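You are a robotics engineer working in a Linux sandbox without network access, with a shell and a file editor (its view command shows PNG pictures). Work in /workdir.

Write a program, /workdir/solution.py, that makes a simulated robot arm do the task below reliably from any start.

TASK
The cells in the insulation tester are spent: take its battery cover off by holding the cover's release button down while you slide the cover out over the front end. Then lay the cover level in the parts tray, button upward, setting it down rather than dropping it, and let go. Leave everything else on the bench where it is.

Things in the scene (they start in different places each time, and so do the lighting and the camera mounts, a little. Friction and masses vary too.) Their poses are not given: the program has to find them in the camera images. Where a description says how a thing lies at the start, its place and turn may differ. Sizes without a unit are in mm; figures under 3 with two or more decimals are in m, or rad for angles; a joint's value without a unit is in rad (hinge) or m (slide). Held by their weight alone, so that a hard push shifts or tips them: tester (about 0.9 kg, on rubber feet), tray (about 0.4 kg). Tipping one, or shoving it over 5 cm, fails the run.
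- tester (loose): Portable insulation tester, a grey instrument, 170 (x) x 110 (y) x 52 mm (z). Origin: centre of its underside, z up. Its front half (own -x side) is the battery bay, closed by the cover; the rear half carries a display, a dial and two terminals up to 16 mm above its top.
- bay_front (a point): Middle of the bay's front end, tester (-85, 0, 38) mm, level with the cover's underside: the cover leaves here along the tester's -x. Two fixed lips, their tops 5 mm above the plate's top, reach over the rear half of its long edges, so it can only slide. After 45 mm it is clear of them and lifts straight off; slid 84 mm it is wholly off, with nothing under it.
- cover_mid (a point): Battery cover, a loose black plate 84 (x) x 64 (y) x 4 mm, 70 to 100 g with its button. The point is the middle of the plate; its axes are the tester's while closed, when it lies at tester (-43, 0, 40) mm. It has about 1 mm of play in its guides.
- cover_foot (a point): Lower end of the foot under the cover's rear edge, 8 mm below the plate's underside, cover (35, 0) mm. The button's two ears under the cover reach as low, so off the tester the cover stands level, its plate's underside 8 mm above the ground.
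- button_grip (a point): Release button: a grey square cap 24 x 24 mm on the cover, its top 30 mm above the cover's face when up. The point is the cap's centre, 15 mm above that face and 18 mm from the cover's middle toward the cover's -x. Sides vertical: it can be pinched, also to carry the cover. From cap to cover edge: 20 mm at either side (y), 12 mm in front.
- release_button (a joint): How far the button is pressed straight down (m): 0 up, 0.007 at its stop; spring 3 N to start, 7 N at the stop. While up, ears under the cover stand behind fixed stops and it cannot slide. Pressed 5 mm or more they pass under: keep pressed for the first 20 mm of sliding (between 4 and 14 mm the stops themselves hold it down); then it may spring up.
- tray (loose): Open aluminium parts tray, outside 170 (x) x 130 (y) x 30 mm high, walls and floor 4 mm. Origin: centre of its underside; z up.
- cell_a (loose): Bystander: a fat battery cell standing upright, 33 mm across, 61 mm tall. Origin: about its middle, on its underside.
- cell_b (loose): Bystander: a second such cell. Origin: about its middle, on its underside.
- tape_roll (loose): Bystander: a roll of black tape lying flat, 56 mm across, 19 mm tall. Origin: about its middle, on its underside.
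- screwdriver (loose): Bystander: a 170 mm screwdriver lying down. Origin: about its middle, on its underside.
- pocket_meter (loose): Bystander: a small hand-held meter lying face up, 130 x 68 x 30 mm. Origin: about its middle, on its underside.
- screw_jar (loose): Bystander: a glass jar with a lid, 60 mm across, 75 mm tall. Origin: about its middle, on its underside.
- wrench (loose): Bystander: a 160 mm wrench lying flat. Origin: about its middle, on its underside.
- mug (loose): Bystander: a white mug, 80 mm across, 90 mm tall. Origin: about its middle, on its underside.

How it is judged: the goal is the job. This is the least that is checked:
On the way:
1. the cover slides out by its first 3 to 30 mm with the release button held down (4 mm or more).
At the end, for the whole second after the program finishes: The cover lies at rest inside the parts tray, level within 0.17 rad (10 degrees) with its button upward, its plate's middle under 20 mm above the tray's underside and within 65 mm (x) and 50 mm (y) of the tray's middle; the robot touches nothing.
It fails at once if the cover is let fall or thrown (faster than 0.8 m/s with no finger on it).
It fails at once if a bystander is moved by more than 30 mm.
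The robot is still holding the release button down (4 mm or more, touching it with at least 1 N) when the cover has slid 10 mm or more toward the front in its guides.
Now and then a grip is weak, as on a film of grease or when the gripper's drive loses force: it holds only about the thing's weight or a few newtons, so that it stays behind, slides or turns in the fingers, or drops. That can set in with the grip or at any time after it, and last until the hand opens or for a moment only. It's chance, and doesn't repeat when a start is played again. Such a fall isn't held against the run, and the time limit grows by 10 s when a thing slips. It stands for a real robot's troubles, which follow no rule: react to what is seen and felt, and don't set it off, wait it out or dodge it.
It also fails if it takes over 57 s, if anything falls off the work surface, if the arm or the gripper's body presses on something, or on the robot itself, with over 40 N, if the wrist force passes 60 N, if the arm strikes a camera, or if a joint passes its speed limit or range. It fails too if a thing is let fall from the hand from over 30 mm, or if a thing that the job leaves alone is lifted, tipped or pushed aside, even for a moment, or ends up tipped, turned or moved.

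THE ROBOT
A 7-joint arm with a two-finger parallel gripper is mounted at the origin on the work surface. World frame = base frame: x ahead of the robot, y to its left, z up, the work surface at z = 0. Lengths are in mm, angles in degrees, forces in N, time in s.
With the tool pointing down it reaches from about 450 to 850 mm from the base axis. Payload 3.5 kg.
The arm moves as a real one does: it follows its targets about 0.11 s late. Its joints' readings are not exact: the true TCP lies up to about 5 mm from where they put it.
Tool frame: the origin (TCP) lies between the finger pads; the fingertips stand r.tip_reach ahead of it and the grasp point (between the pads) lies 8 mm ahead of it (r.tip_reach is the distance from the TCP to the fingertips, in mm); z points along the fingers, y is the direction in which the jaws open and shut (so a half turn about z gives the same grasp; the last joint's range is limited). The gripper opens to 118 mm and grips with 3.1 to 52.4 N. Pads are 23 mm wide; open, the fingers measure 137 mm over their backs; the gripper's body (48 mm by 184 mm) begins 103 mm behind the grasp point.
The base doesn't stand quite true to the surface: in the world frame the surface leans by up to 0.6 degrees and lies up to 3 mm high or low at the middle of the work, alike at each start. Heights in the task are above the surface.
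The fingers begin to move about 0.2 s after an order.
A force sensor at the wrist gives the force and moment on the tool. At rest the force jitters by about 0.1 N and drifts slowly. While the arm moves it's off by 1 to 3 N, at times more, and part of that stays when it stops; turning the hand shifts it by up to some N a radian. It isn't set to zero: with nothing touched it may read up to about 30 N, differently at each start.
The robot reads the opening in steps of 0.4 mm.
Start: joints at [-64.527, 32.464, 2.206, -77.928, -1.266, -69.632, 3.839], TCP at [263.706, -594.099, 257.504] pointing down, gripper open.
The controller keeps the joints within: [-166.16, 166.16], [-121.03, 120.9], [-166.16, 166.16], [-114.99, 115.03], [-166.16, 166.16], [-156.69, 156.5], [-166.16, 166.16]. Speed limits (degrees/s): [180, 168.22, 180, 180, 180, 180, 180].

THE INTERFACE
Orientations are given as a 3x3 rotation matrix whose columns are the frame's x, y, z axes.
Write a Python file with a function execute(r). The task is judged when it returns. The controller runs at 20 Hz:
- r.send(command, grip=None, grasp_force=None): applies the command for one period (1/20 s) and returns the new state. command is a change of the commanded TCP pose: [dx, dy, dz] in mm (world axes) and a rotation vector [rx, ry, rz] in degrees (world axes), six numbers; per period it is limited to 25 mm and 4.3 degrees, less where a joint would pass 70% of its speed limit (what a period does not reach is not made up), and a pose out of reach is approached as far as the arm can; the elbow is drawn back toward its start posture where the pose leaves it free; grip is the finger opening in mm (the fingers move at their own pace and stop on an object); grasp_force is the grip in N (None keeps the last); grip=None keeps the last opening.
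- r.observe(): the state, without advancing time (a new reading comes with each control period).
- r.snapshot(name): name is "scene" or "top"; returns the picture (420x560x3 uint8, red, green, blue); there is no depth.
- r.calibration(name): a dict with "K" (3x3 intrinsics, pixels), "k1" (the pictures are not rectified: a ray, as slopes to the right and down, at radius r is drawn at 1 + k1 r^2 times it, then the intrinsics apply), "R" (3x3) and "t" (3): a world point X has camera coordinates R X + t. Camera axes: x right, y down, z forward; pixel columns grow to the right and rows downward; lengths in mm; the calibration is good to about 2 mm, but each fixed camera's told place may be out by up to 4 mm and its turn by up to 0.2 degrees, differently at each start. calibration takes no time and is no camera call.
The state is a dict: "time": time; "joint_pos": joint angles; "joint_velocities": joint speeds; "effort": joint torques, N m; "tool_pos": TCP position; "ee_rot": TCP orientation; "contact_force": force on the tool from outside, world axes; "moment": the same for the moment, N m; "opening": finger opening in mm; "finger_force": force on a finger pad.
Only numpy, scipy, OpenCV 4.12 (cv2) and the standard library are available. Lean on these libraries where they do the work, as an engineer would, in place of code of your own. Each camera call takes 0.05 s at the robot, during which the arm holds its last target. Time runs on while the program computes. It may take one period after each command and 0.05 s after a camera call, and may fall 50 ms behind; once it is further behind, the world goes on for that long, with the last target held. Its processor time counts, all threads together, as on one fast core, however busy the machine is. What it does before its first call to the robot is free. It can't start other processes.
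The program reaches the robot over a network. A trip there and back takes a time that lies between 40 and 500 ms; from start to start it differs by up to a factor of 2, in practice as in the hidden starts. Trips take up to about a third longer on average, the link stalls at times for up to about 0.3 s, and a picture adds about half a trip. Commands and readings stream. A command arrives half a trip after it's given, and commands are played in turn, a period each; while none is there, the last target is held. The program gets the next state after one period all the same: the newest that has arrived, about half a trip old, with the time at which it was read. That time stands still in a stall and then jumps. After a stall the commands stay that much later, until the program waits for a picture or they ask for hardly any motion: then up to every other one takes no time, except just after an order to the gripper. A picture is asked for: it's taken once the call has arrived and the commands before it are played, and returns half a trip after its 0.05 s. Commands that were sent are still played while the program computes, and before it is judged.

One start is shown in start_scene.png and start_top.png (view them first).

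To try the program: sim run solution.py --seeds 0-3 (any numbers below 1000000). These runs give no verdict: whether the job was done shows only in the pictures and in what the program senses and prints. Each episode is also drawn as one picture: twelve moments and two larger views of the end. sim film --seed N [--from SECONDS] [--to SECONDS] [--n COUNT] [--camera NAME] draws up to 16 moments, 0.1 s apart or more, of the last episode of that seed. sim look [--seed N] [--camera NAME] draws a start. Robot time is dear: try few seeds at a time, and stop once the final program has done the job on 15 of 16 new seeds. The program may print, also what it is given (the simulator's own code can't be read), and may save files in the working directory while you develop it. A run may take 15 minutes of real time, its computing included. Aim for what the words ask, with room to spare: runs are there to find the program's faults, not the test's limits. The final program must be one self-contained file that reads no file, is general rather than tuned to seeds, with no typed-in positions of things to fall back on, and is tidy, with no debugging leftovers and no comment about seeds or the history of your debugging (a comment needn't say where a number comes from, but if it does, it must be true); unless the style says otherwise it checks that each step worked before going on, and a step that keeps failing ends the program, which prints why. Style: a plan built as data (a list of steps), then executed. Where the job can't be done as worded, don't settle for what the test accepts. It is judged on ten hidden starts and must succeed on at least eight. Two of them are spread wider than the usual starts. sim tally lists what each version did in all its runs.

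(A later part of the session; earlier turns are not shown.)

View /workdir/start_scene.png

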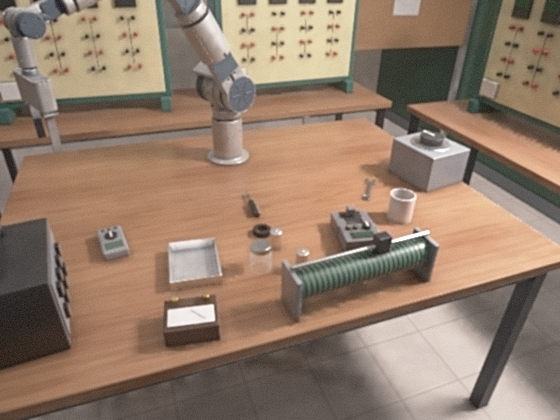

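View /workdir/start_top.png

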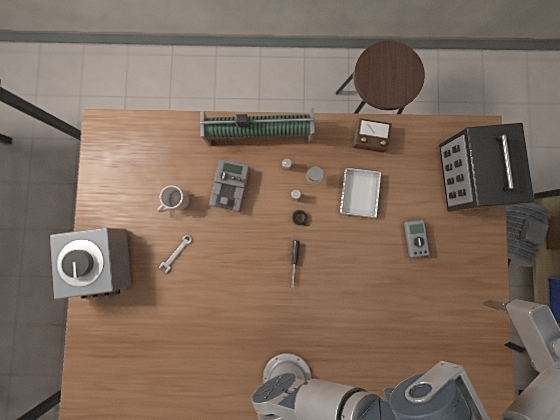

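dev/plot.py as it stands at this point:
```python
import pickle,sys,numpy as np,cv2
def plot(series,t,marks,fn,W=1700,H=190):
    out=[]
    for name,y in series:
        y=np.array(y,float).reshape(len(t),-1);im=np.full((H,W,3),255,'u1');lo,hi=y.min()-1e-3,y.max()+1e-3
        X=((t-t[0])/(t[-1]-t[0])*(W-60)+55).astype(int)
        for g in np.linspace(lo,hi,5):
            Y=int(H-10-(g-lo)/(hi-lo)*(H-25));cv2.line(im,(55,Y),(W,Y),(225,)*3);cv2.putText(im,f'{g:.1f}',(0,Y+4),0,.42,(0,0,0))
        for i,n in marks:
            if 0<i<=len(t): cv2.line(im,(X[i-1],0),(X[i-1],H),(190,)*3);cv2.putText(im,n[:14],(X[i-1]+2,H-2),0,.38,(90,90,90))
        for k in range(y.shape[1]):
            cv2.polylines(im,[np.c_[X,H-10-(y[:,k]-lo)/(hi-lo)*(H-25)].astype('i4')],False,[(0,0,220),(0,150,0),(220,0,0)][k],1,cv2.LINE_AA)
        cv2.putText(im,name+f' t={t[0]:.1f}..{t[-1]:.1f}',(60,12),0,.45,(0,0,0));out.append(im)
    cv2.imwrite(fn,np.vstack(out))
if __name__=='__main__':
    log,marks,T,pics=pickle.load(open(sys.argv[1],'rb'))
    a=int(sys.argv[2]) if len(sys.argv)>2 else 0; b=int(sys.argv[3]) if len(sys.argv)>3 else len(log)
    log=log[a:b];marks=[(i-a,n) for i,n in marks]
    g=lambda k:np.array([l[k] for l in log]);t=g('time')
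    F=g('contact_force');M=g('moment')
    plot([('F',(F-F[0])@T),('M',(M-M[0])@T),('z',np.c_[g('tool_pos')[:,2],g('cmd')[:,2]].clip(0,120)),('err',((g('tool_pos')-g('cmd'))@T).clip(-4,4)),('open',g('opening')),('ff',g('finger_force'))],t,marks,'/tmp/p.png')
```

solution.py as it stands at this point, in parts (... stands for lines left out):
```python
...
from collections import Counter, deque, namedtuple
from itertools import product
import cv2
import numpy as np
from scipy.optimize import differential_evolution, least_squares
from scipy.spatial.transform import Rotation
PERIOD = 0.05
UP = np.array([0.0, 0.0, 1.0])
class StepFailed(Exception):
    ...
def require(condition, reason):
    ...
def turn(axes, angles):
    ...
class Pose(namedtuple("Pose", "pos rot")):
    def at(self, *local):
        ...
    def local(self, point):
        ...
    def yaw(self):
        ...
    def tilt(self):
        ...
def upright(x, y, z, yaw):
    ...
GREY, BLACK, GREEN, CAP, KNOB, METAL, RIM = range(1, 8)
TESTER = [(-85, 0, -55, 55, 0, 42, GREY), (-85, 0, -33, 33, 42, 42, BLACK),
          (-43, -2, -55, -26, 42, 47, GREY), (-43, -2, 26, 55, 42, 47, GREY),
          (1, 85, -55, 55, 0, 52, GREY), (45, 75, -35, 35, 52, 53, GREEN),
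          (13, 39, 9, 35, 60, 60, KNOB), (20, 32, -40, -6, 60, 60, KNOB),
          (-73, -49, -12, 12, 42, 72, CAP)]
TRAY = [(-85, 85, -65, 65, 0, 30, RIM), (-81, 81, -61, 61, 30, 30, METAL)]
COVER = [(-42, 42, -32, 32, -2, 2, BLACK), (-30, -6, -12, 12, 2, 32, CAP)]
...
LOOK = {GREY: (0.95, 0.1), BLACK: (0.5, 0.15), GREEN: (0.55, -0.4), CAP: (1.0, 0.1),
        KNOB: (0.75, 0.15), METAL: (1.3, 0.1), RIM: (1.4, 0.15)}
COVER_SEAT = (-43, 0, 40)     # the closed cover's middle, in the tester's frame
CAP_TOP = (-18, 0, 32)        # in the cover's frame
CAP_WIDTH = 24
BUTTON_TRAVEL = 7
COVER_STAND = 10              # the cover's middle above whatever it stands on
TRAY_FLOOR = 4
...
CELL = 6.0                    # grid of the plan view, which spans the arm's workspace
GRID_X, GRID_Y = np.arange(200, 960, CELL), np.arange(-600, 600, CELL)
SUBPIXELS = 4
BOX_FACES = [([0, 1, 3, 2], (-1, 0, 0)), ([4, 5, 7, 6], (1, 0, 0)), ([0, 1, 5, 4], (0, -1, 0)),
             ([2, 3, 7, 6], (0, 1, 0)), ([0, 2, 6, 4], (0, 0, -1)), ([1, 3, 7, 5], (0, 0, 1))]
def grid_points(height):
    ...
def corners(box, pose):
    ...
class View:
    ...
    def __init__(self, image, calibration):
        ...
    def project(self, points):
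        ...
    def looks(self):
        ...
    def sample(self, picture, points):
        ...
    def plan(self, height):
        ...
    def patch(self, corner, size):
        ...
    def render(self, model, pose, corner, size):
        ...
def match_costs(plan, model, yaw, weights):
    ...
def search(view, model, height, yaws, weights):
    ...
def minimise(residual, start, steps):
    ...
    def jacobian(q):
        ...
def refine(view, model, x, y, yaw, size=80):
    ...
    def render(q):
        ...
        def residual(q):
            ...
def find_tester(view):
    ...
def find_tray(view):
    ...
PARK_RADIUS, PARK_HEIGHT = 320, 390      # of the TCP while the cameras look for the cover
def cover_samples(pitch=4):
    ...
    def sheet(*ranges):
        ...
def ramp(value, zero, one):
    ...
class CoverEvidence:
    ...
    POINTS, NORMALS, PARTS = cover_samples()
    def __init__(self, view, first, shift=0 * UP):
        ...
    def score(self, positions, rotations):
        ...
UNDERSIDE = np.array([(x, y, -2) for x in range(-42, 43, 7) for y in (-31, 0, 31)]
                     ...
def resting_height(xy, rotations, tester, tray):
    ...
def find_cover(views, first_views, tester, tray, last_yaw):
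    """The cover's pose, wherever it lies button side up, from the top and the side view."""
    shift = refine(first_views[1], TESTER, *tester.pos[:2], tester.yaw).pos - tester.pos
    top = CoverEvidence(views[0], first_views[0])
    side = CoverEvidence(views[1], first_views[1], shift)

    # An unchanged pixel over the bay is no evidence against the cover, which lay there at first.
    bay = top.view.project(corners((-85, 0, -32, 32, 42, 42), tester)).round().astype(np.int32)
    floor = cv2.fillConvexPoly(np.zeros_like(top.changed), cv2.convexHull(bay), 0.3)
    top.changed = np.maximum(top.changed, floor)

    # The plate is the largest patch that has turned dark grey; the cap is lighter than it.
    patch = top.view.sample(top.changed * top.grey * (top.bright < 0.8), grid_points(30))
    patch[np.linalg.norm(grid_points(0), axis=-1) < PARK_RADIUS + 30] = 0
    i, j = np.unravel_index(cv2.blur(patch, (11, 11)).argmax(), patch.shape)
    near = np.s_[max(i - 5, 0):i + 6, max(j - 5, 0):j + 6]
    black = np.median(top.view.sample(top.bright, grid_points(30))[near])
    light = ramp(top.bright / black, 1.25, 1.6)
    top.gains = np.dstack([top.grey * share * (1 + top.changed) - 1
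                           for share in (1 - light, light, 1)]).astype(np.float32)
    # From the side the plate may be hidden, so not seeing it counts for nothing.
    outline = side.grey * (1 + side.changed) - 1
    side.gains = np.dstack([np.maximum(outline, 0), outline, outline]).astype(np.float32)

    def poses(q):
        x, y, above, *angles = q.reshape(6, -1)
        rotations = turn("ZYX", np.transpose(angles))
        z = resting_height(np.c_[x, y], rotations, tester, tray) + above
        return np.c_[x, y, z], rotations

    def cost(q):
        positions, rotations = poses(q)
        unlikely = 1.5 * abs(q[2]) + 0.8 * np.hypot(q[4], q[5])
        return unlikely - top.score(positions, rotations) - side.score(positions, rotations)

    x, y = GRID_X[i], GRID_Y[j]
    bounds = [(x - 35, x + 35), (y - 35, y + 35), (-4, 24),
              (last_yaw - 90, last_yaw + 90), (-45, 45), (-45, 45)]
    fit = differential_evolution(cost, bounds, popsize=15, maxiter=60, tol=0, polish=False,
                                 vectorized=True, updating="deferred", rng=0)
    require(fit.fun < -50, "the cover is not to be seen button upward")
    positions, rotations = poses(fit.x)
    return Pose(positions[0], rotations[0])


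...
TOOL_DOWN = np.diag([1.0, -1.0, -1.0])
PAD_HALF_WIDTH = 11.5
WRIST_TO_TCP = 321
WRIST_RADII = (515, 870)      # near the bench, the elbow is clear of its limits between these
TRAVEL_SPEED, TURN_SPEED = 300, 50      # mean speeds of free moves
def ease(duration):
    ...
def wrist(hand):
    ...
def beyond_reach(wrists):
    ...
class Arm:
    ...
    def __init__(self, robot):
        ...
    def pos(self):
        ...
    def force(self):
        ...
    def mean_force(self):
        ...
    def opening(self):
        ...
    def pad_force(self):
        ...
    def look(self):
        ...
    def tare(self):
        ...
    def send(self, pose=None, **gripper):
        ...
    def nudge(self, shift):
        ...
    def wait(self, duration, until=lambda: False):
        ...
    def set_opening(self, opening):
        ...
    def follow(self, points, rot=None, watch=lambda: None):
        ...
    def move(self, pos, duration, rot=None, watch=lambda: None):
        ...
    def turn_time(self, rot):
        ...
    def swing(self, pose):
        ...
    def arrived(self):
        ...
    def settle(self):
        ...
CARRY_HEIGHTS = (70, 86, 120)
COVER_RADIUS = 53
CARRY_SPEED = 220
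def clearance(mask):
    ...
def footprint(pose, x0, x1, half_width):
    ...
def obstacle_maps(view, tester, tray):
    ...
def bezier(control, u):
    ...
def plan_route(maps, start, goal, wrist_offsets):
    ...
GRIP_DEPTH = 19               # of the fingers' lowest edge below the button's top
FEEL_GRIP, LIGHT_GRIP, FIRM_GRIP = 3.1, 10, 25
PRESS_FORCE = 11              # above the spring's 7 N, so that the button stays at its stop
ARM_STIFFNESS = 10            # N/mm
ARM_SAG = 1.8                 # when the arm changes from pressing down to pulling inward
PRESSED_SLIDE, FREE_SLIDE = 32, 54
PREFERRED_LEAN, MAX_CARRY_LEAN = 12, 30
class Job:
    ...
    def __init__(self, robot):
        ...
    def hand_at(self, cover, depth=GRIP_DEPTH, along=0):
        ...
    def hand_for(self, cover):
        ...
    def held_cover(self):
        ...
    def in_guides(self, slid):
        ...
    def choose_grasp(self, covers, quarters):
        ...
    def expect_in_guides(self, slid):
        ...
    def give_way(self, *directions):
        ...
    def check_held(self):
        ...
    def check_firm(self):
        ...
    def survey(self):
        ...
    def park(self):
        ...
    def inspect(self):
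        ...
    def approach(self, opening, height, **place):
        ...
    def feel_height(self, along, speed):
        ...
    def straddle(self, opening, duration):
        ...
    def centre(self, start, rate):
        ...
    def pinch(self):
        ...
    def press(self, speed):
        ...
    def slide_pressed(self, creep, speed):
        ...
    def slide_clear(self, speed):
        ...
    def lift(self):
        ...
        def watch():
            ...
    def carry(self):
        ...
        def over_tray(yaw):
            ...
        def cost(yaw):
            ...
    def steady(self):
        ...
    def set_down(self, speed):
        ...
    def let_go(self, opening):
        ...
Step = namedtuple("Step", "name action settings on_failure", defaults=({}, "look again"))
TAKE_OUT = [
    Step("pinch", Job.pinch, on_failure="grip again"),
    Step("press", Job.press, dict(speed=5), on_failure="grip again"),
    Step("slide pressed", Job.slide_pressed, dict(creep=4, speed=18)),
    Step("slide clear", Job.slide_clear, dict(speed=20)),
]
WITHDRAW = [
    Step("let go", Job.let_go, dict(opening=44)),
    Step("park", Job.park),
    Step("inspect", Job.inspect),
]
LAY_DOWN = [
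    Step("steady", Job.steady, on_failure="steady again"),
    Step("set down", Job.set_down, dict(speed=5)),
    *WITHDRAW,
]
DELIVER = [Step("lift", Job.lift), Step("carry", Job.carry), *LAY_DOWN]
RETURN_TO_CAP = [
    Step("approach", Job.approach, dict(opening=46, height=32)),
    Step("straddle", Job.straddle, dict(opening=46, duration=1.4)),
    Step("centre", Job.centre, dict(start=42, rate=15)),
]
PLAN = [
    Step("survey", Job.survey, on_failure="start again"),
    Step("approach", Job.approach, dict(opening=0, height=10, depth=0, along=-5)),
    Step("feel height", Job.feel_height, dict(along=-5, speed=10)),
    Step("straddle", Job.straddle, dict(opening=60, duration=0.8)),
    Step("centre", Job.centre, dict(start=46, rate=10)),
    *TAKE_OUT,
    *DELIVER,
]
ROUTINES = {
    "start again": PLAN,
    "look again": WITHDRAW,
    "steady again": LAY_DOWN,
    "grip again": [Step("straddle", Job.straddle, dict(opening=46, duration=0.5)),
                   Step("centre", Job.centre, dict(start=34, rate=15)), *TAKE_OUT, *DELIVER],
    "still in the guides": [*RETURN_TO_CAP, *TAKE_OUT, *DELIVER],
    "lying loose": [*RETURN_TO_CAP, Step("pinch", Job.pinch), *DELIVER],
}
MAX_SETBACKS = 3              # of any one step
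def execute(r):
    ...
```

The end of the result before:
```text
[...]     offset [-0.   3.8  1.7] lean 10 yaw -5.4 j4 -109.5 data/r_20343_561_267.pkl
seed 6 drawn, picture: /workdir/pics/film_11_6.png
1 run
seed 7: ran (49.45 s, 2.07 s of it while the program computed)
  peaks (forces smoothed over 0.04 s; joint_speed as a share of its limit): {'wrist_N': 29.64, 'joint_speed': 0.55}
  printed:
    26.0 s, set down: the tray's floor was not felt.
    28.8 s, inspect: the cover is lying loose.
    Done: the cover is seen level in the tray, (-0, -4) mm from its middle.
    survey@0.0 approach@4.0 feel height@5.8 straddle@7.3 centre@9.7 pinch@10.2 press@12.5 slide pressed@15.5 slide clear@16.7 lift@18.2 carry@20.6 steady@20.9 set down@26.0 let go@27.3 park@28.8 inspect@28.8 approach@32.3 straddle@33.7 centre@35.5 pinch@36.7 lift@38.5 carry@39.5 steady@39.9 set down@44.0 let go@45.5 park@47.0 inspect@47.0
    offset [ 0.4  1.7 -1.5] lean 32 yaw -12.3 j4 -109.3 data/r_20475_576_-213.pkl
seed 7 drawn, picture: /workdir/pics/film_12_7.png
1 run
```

```bash
cd /workdir; sed -i 's/fit.fun < -50/fit.fun < 1e9/' solution.py; OMP_NUM_THREADS=1 python3 dev/t3.py data/r_20*; python3 - <<'E'
import pickle
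print(pickle.load(open('/workdir/data/r_20251_686_156.pkl','rb'))[1])
E
python3 dev/plot.py data/r_20251_686_156.pkl 580 930; sim film --seed 2 --from 34 --to 50 --n 12
```

View /tmp/z.png

View /tmp/p.png

```text
data/r_20251_686_156.pkl [ -3.8 -19.9 -33.1  -3.6] te [-107.5   -1.2   22.5] tr [-179.5  270.2   22.5] 33 -162 2.55
data/r_20251_686_156.pkl [ -3.9 -19.2   0.1  -0.1] te [  63.7 -279.8   10.1] tr [ 0.1 -3.  10.1] 0 -466 2.47
data/r_20343_561_267.pkl [-0.1 -7.5 -3.8 -1.5] te [-40.6  -1.8  43.5] tr [-152.   462.4   43.5] 4 -14 2.5
data/r_20343_561_267.pkl [ 0.  -7.1 -4.  -1.5] te [-40.3  -1.8  43.7] tr [-151.7  462.4   43.7] 4 -13 2.24
data/r_20343_561_267.pkl [-0.  -7.3 -4.1 -2. ] te [-40.3  -2.   44.1] tr [-151.6  462.2   44.1] 5 -14 2.52
data/r_20343_561_267.pkl [ 0.  -7.5 -3.9 -1.7] te [-40.6  -1.8  43.8] tr [-151.9  462.4   43.8] 4 -14 2.49
data/r_20475_576_-213.pkl [ -3.9   5.5 -24.3   4.1] te [-115.9  403.9   17.2] tr [-108.9  -20.9   17.2] 25 -240 2.26
data/r_20475_576_-213.pkl [-3.2 17.   3.1  2.3] te [-26.6 468.5  12.7] tr [ 0.1 -4.3 12.7] 4 -461 2.45
[(0, 'survey'), (0, 'approach'), (81, 'feel height'), (110, 'straddle'), (140, 'centre'), (198, 'pinch'), (204, 'press'), (247, 'slide pressed'), (305, 'slide clear'), (332, 'lift'), (362, 'carry'), (405, 'steady'), (414, 'set down'), (517, 'let go'), (545, 'park'), (572, 'inspect'), (572, 'approach'), (633, 'straddle'), (663, 'centre'), (702, 'pinch'), (710, 'lift'), (748, 'carry'), (791, 'steady'), (799, 'set down'), (910, 'let go'), (938, 'park'), (965, 'inspect')]
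picture: /workdir/pics/part_0_2.png
```

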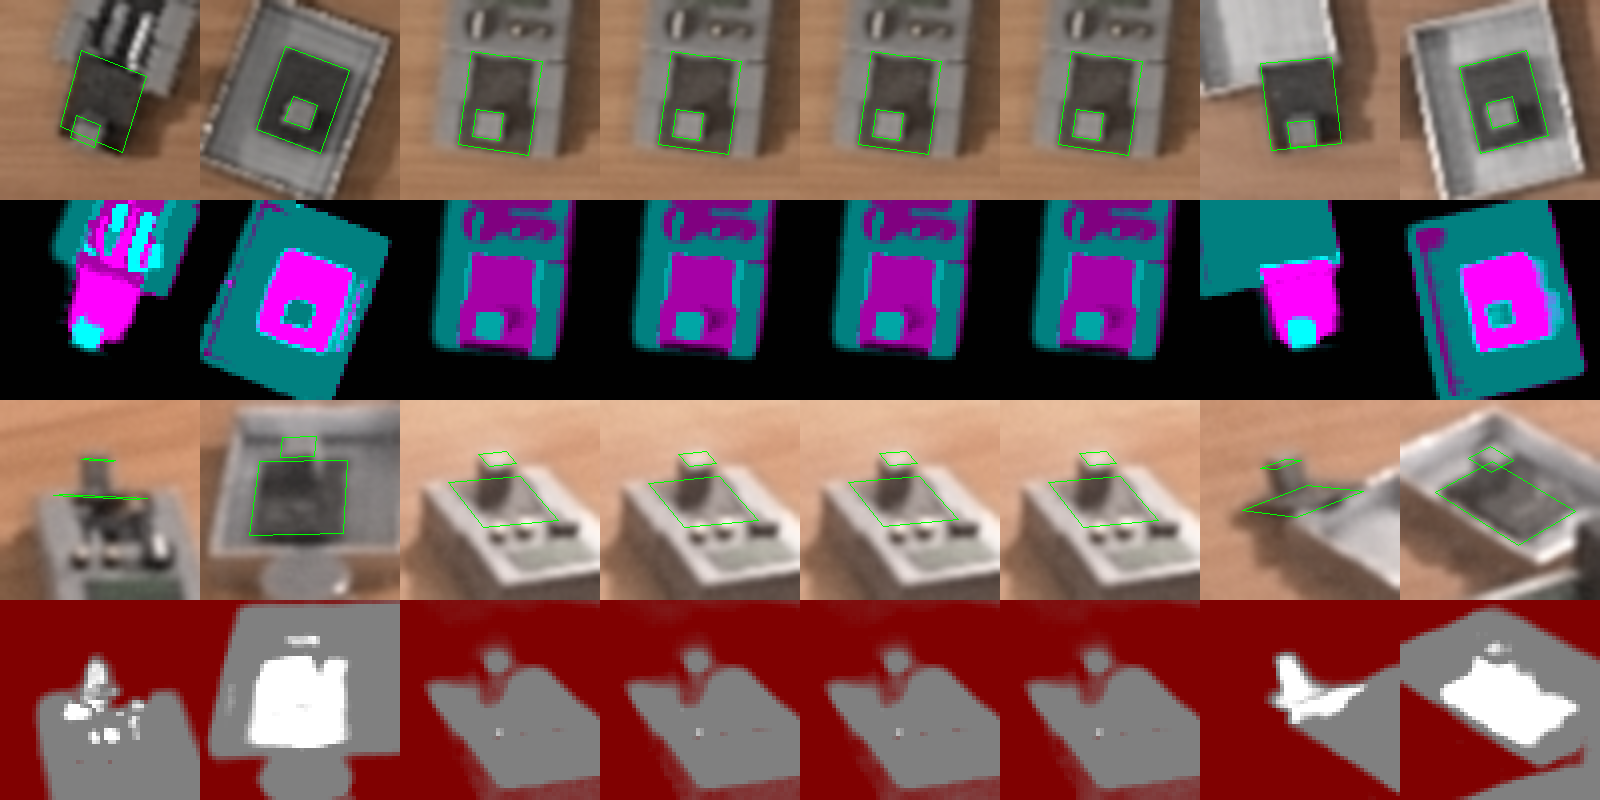

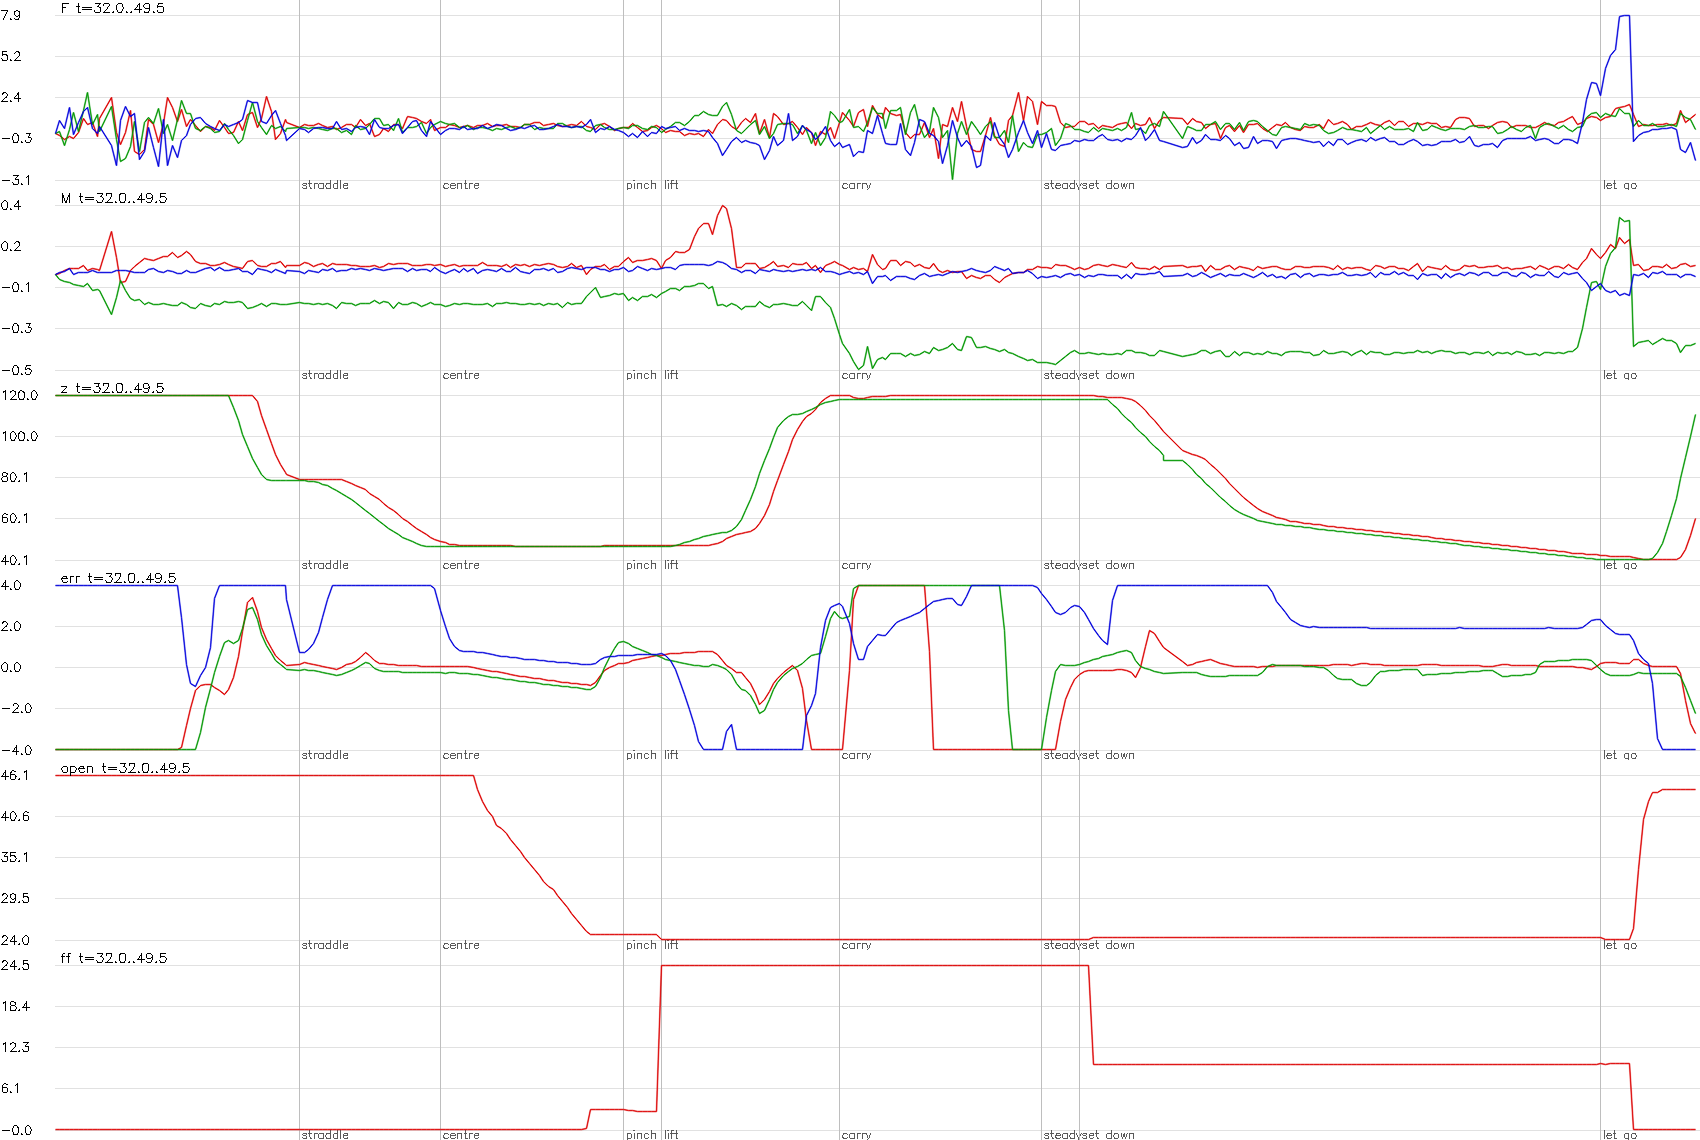

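```bash
cd /workdir; python3 - <<'E'
import pickle,numpy as np
np.set_printoptions(suppress=True,precision=1,linewidth=170)
for f in ('r_20343_561_267','r_20475_576_-213'):
  log,marks,T,p=pickle.load(open(f'/workdir/data/{f}.pkl','rb'));m={n:i for i,n in marks[::-1]}
  a=m['slide pressed'];b=log[m['centre']]['contact_force']
  for l in log[a-6:a+60:2]: print(round(l['time'],2),(l['tool_pos']-log[a]['tool_pos'])@T,(l['cmd']-log[a]['tool_pos'])@T,(l['contact_force']-b)@T,round(l['opening'],1),round(l['finger_force'],1))
  print()
E
```

```text
13.57 [0.  0.  0.3] [-1.6 -0.9 -2.1] [-4.  -2.   6.8] 24.0 25.0
13.67 [0.  0.  0.1] [-1.7 -1.  -2.4] [-3.8 -2.   6.7] 24.0 25.0
13.76 [0. 0. 0.] [-1.7 -1.  -2.6] [-4.  -2.   9.2] 24.0 25.0
13.87 [0. 0. 0.] [-2.  -1.  -2.5] [-4.2 -2.2 10.8] 24.0 25.0
13.97 [-0.  0. -0.] [-2.4 -1.1 -2.1] [-4.5 -2.3 12.5] 24.0 25.0
14.07 [-0.  -0.  -0.1] [-2.8 -1.1 -1.7] [-3.8 -1.9 13.9] 24.0 25.0
14.17 [-0.1 -0.  -0.1] [-3.2 -1.2 -1.3] [-2.9 -1.6 17.7] 24.0 25.0
14.27 [-0.1 -0.  -0.1] [-3.6 -1.2 -0.9] [-2.  -1.4 19.5] 24.0 25.0
14.36 [-0.1 -0.  -0.2] [-4.  -1.2 -0.6] [-1.2 -1.3 21.3] 24.0 25.0
14.47 [-0.2 -0.  -0.2] [-4.4 -1.2 -0.4] [-0.2 -0.8 23.2] 24.0 25.0
14.57 [-0.2 -0.  -0.3] [-4.8 -1.3 -0.1] [ 0.7 -0.6 25.5] 24.0 25.0
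14.67 [-0.2 -0.  -0.2] [-5.2 -1.3  0.3] [ 1.4 -0.7 23.7] 24.0 25.0
14.77 [-0.3 -0.  -0.2] [-5.6 -1.3  0.5] [ 2.6 -0.4 20. ] 24.0 25.0
14.87 [-0.3 -0.1 -0.1] [-6.  -1.3  0.7] [ 3.6 -0.4 17. ] 24.0 25.0
14.97 [-0.7 -0.1 -0.1] [-6.5 -1.3  0.8] [ 3.6 -0.2 15. ] 24.0 25.0
15.07 [-1.4 -0.1 -0.1] [-7.1 -1.3  0.9] [ 3.7 -0.2 14.2] 24.0 25.0
15.17 [-2.  -0.1 -0.1] [-7.9 -1.3  1. ] [ 3.4  0.1 13.1] 24.0 25.0
15.27 [-2.7 -0.1 -0.1] [-9.  -1.3  1. ] [ 3.4  0.2 12.6] 24.0 25.0
15.37 [-4.2 -0.2 -0.4] [-10.4  -1.3   1.1] [ 0.5  0.8 -0.2] 25.2 0.0
15.46 [-7.3 -0.9 -1.4] [-10.4  -1.3   1.1] [-0.5  0.1 -0.2] 26.8 0.1
15.57 [-9.4 -1.  -0.5] [-10.4  -1.3   1.1] [-0.6  0.4 -0.1] 26.8 0.0
15.67 [-10.   -0.8   0.8] [-10.4  -1.3   1.1] [-0.1  0.4  0.4] 27.2 0.0
15.77 [-10.1  -0.8   1.4] [-10.4  -1.3   1.1] [ 0.1 -0.   0.1] 37.4 0.0
15.87 [-10.   -1.4   1.6] [-10.4  -1.3   1.1] [ 0.3 -0.2 -0.1] 43.3 0.0
15.97 [-9.9 -1.6  1.6] [-10.4  -1.3   3.8] [0.  0.1 0.3] 43.7 0.0
16.07 [-9.9 -1.6  1.8] [-10.4  -1.3  11.6] [-0.1  0.3 -0. ] 44.1 0.0
16.17 [-9.5 -1.3  3.3] [-10.4  -1.3  23.6] [-0.1  0.  -0.5] 44.1 0.0
16.27 [-11.6  -2.8   9. ] [-10.4  -1.3  38.3] [ 0.9 -0.7 -0.9] 44.1 0.0
16.37 [-13.1  -3.4  19.9] [-10.4  -1.3  53.9] [ 0.1 -0.4 -0.5] 44.1 0.0
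16.47 [-11.8  -2.2  35. ] [-10.4  -1.3  68.6] [ 0.7  0.8 -0.5] 44.1 0.0
16.57 [-11.1  -1.6  51. ] [-10.4  -1.3  80.6] [ 2.1 -0.2 -0.3] 44.1 0.0
16.67 [-11.   -1.3  66.1] [-10.4  -1.3  88.4] [ 1.4 -0.6  0.5] 44.1 0.0
16.77 [-10.9  -1.   78.8] [-10.4  -1.3  91.1] [ 0.4 -0.5 -0.7] 44.1 0.0

12.28 [0.  0.  0.4] [-1.4  0.4 -2.2] [-5.2  0.2  6.5] 24.0 25.0
12.38 [0.1 0.  0.2] [-1.5  0.4 -2.5] [-5.9  0.3  6.9] 24.0 25.0
12.48 [0.  0.  0.1] [-1.6  0.5 -2.7] [-5.6  0.5  9. ] 24.0 25.0
12.58 [0. 0. 0.] [-1.8  0.5 -2.6] [-5.   0.7 13.8] 24.0 25.0
12.68 [-0. -0. -0.] [-2.2  0.5 -2.2] [-4.9  1.1 15.5] 24.0 25.0
12.78 [-0.  -0.  -0.1] [-2.6  0.5 -1.8] [-4.8  1.3 17.4] 24.0 25.0
12.88 [-0.  -0.  -0.1] [-3.   0.6 -1.4] [-4.1  1.4 19.8] 24.0 25.0
12.98 [-0.1 -0.  -0.1] [-3.4  0.6 -1. ] [-3.   1.5 22. ] 24.0 25.0
13.08 [-0.1 -0.  -0.2] [-3.8  0.6 -0.7] [-1.9  1.5 24.4] 24.0 25.0
13.18 [-0.2 -0.  -0.2] [-4.2  0.7 -0.4] [-1.   1.6 26.7] 24.0 25.0
13.28 [-0.2 -0.  -0.3] [-4.6  0.7  0. ] [ 0.3  1.7 28.9] 24.0 25.0
13.38 [-0.2  0.  -0.2] [-5.   0.8  0.4] [ 0.9  1.2 27.6] 24.0 25.0
13.48 [-0.3  0.  -0.2] [-5.4  0.8  0.8] [ 1.9  0.7 23.8] 24.0 25.0
13.58 [-0.3  0.  -0.1] [-5.8  0.8  1. ] [ 3.1  0.3 20.4] 24.0 25.0
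13.68 [-0.3  0.  -0.1] [-6.3  0.8  1.3] [ 4.  -0.3 16.9] 24.0 25.0
13.78 [-0.8  0.  -0. ] [-7.   0.8  1.4] [ 3.7 -0.7 14.3] 24.0 25.0
13.88 [-1.6  0.1 -0. ] [-7.8  0.8  1.4] [ 3.1 -0.6 12.6] 24.0 25.0
13.98 [-2.4  0.1  0. ] [-8.9  0.8  1.5] [ 2.9 -0.6 11. ] 24.0 25.0
14.08 [-3.   0.1  0. ] [-10.3   0.8   1.5] [ 3.  -0.5 11.3] 24.0 25.0
14.18 [-3.9  0.2  0. ] [-12.    0.8   1.5] [ 2.7 -0.8 11.1] 24.0 25.0
14.28 [-5.   0.2  0. ] [-13.8   0.8   1.5] [ 2.5 -0.4 10.8] 24.0 25.0
14.38 [-6.4  0.2  0. ] [-15.6   0.8   1.5] [ 2.9 -0.4 10.5] 24.0 25.0
14.48 [-8.1  0.2  0. ] [-17.4   0.8   1.5] [ 2.4 -0.7 10.1] 24.0 25.0
14.58 [-9.9  0.2  0. ] [-19.2   0.8   1.5] [ 3.1 -0.4 10.1] 24.0 25.0
14.68 [-11.7   0.2   0. ] [-21.    0.8   1.4] [ 2.3 -0.5 10.2] 24.0 25.0
14.78 [-13.5   0.2   0. ] [-22.8   0.8   1.4] [ 2.4 -0.4 10.2] 24.0 25.0
14.88 [-15.3   0.2   0. ] [-24.6   0.8   1.4] [ 2.7 -0.4 10.7] 24.0 25.0
14.98 [-17.    0.2   0. ] [-26.4   0.8   1.4] [ 2.7 -1.1 10.7] 24.0 25.0
15.08 [-18.8   0.2   0. ] [-28.2   0.8   1.4] [ 3.  -0.6 11. ] 24.0 25.0
15.18 [-20.6   0.2  -0. ] [-30.    0.8   1.4] [ 2.9 -0.3 10.2] 24.0 25.0
15.22 [-21.2   0.2  -0. ] [-31.8   0.8   1.4] [ 3.1 -0.4 10.3] 24.0 25.0
15.38 [-24.2   0.2  -0. ] [-32.7   0.8   1.4] [ 2.8 -0.5 10.6] 24.0 25.0
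15.48 [-26.    0.2  -0. ] [-34.5   0.8   1.4] [ 2.4 -0.3  9.8] 24.0 25.0
```

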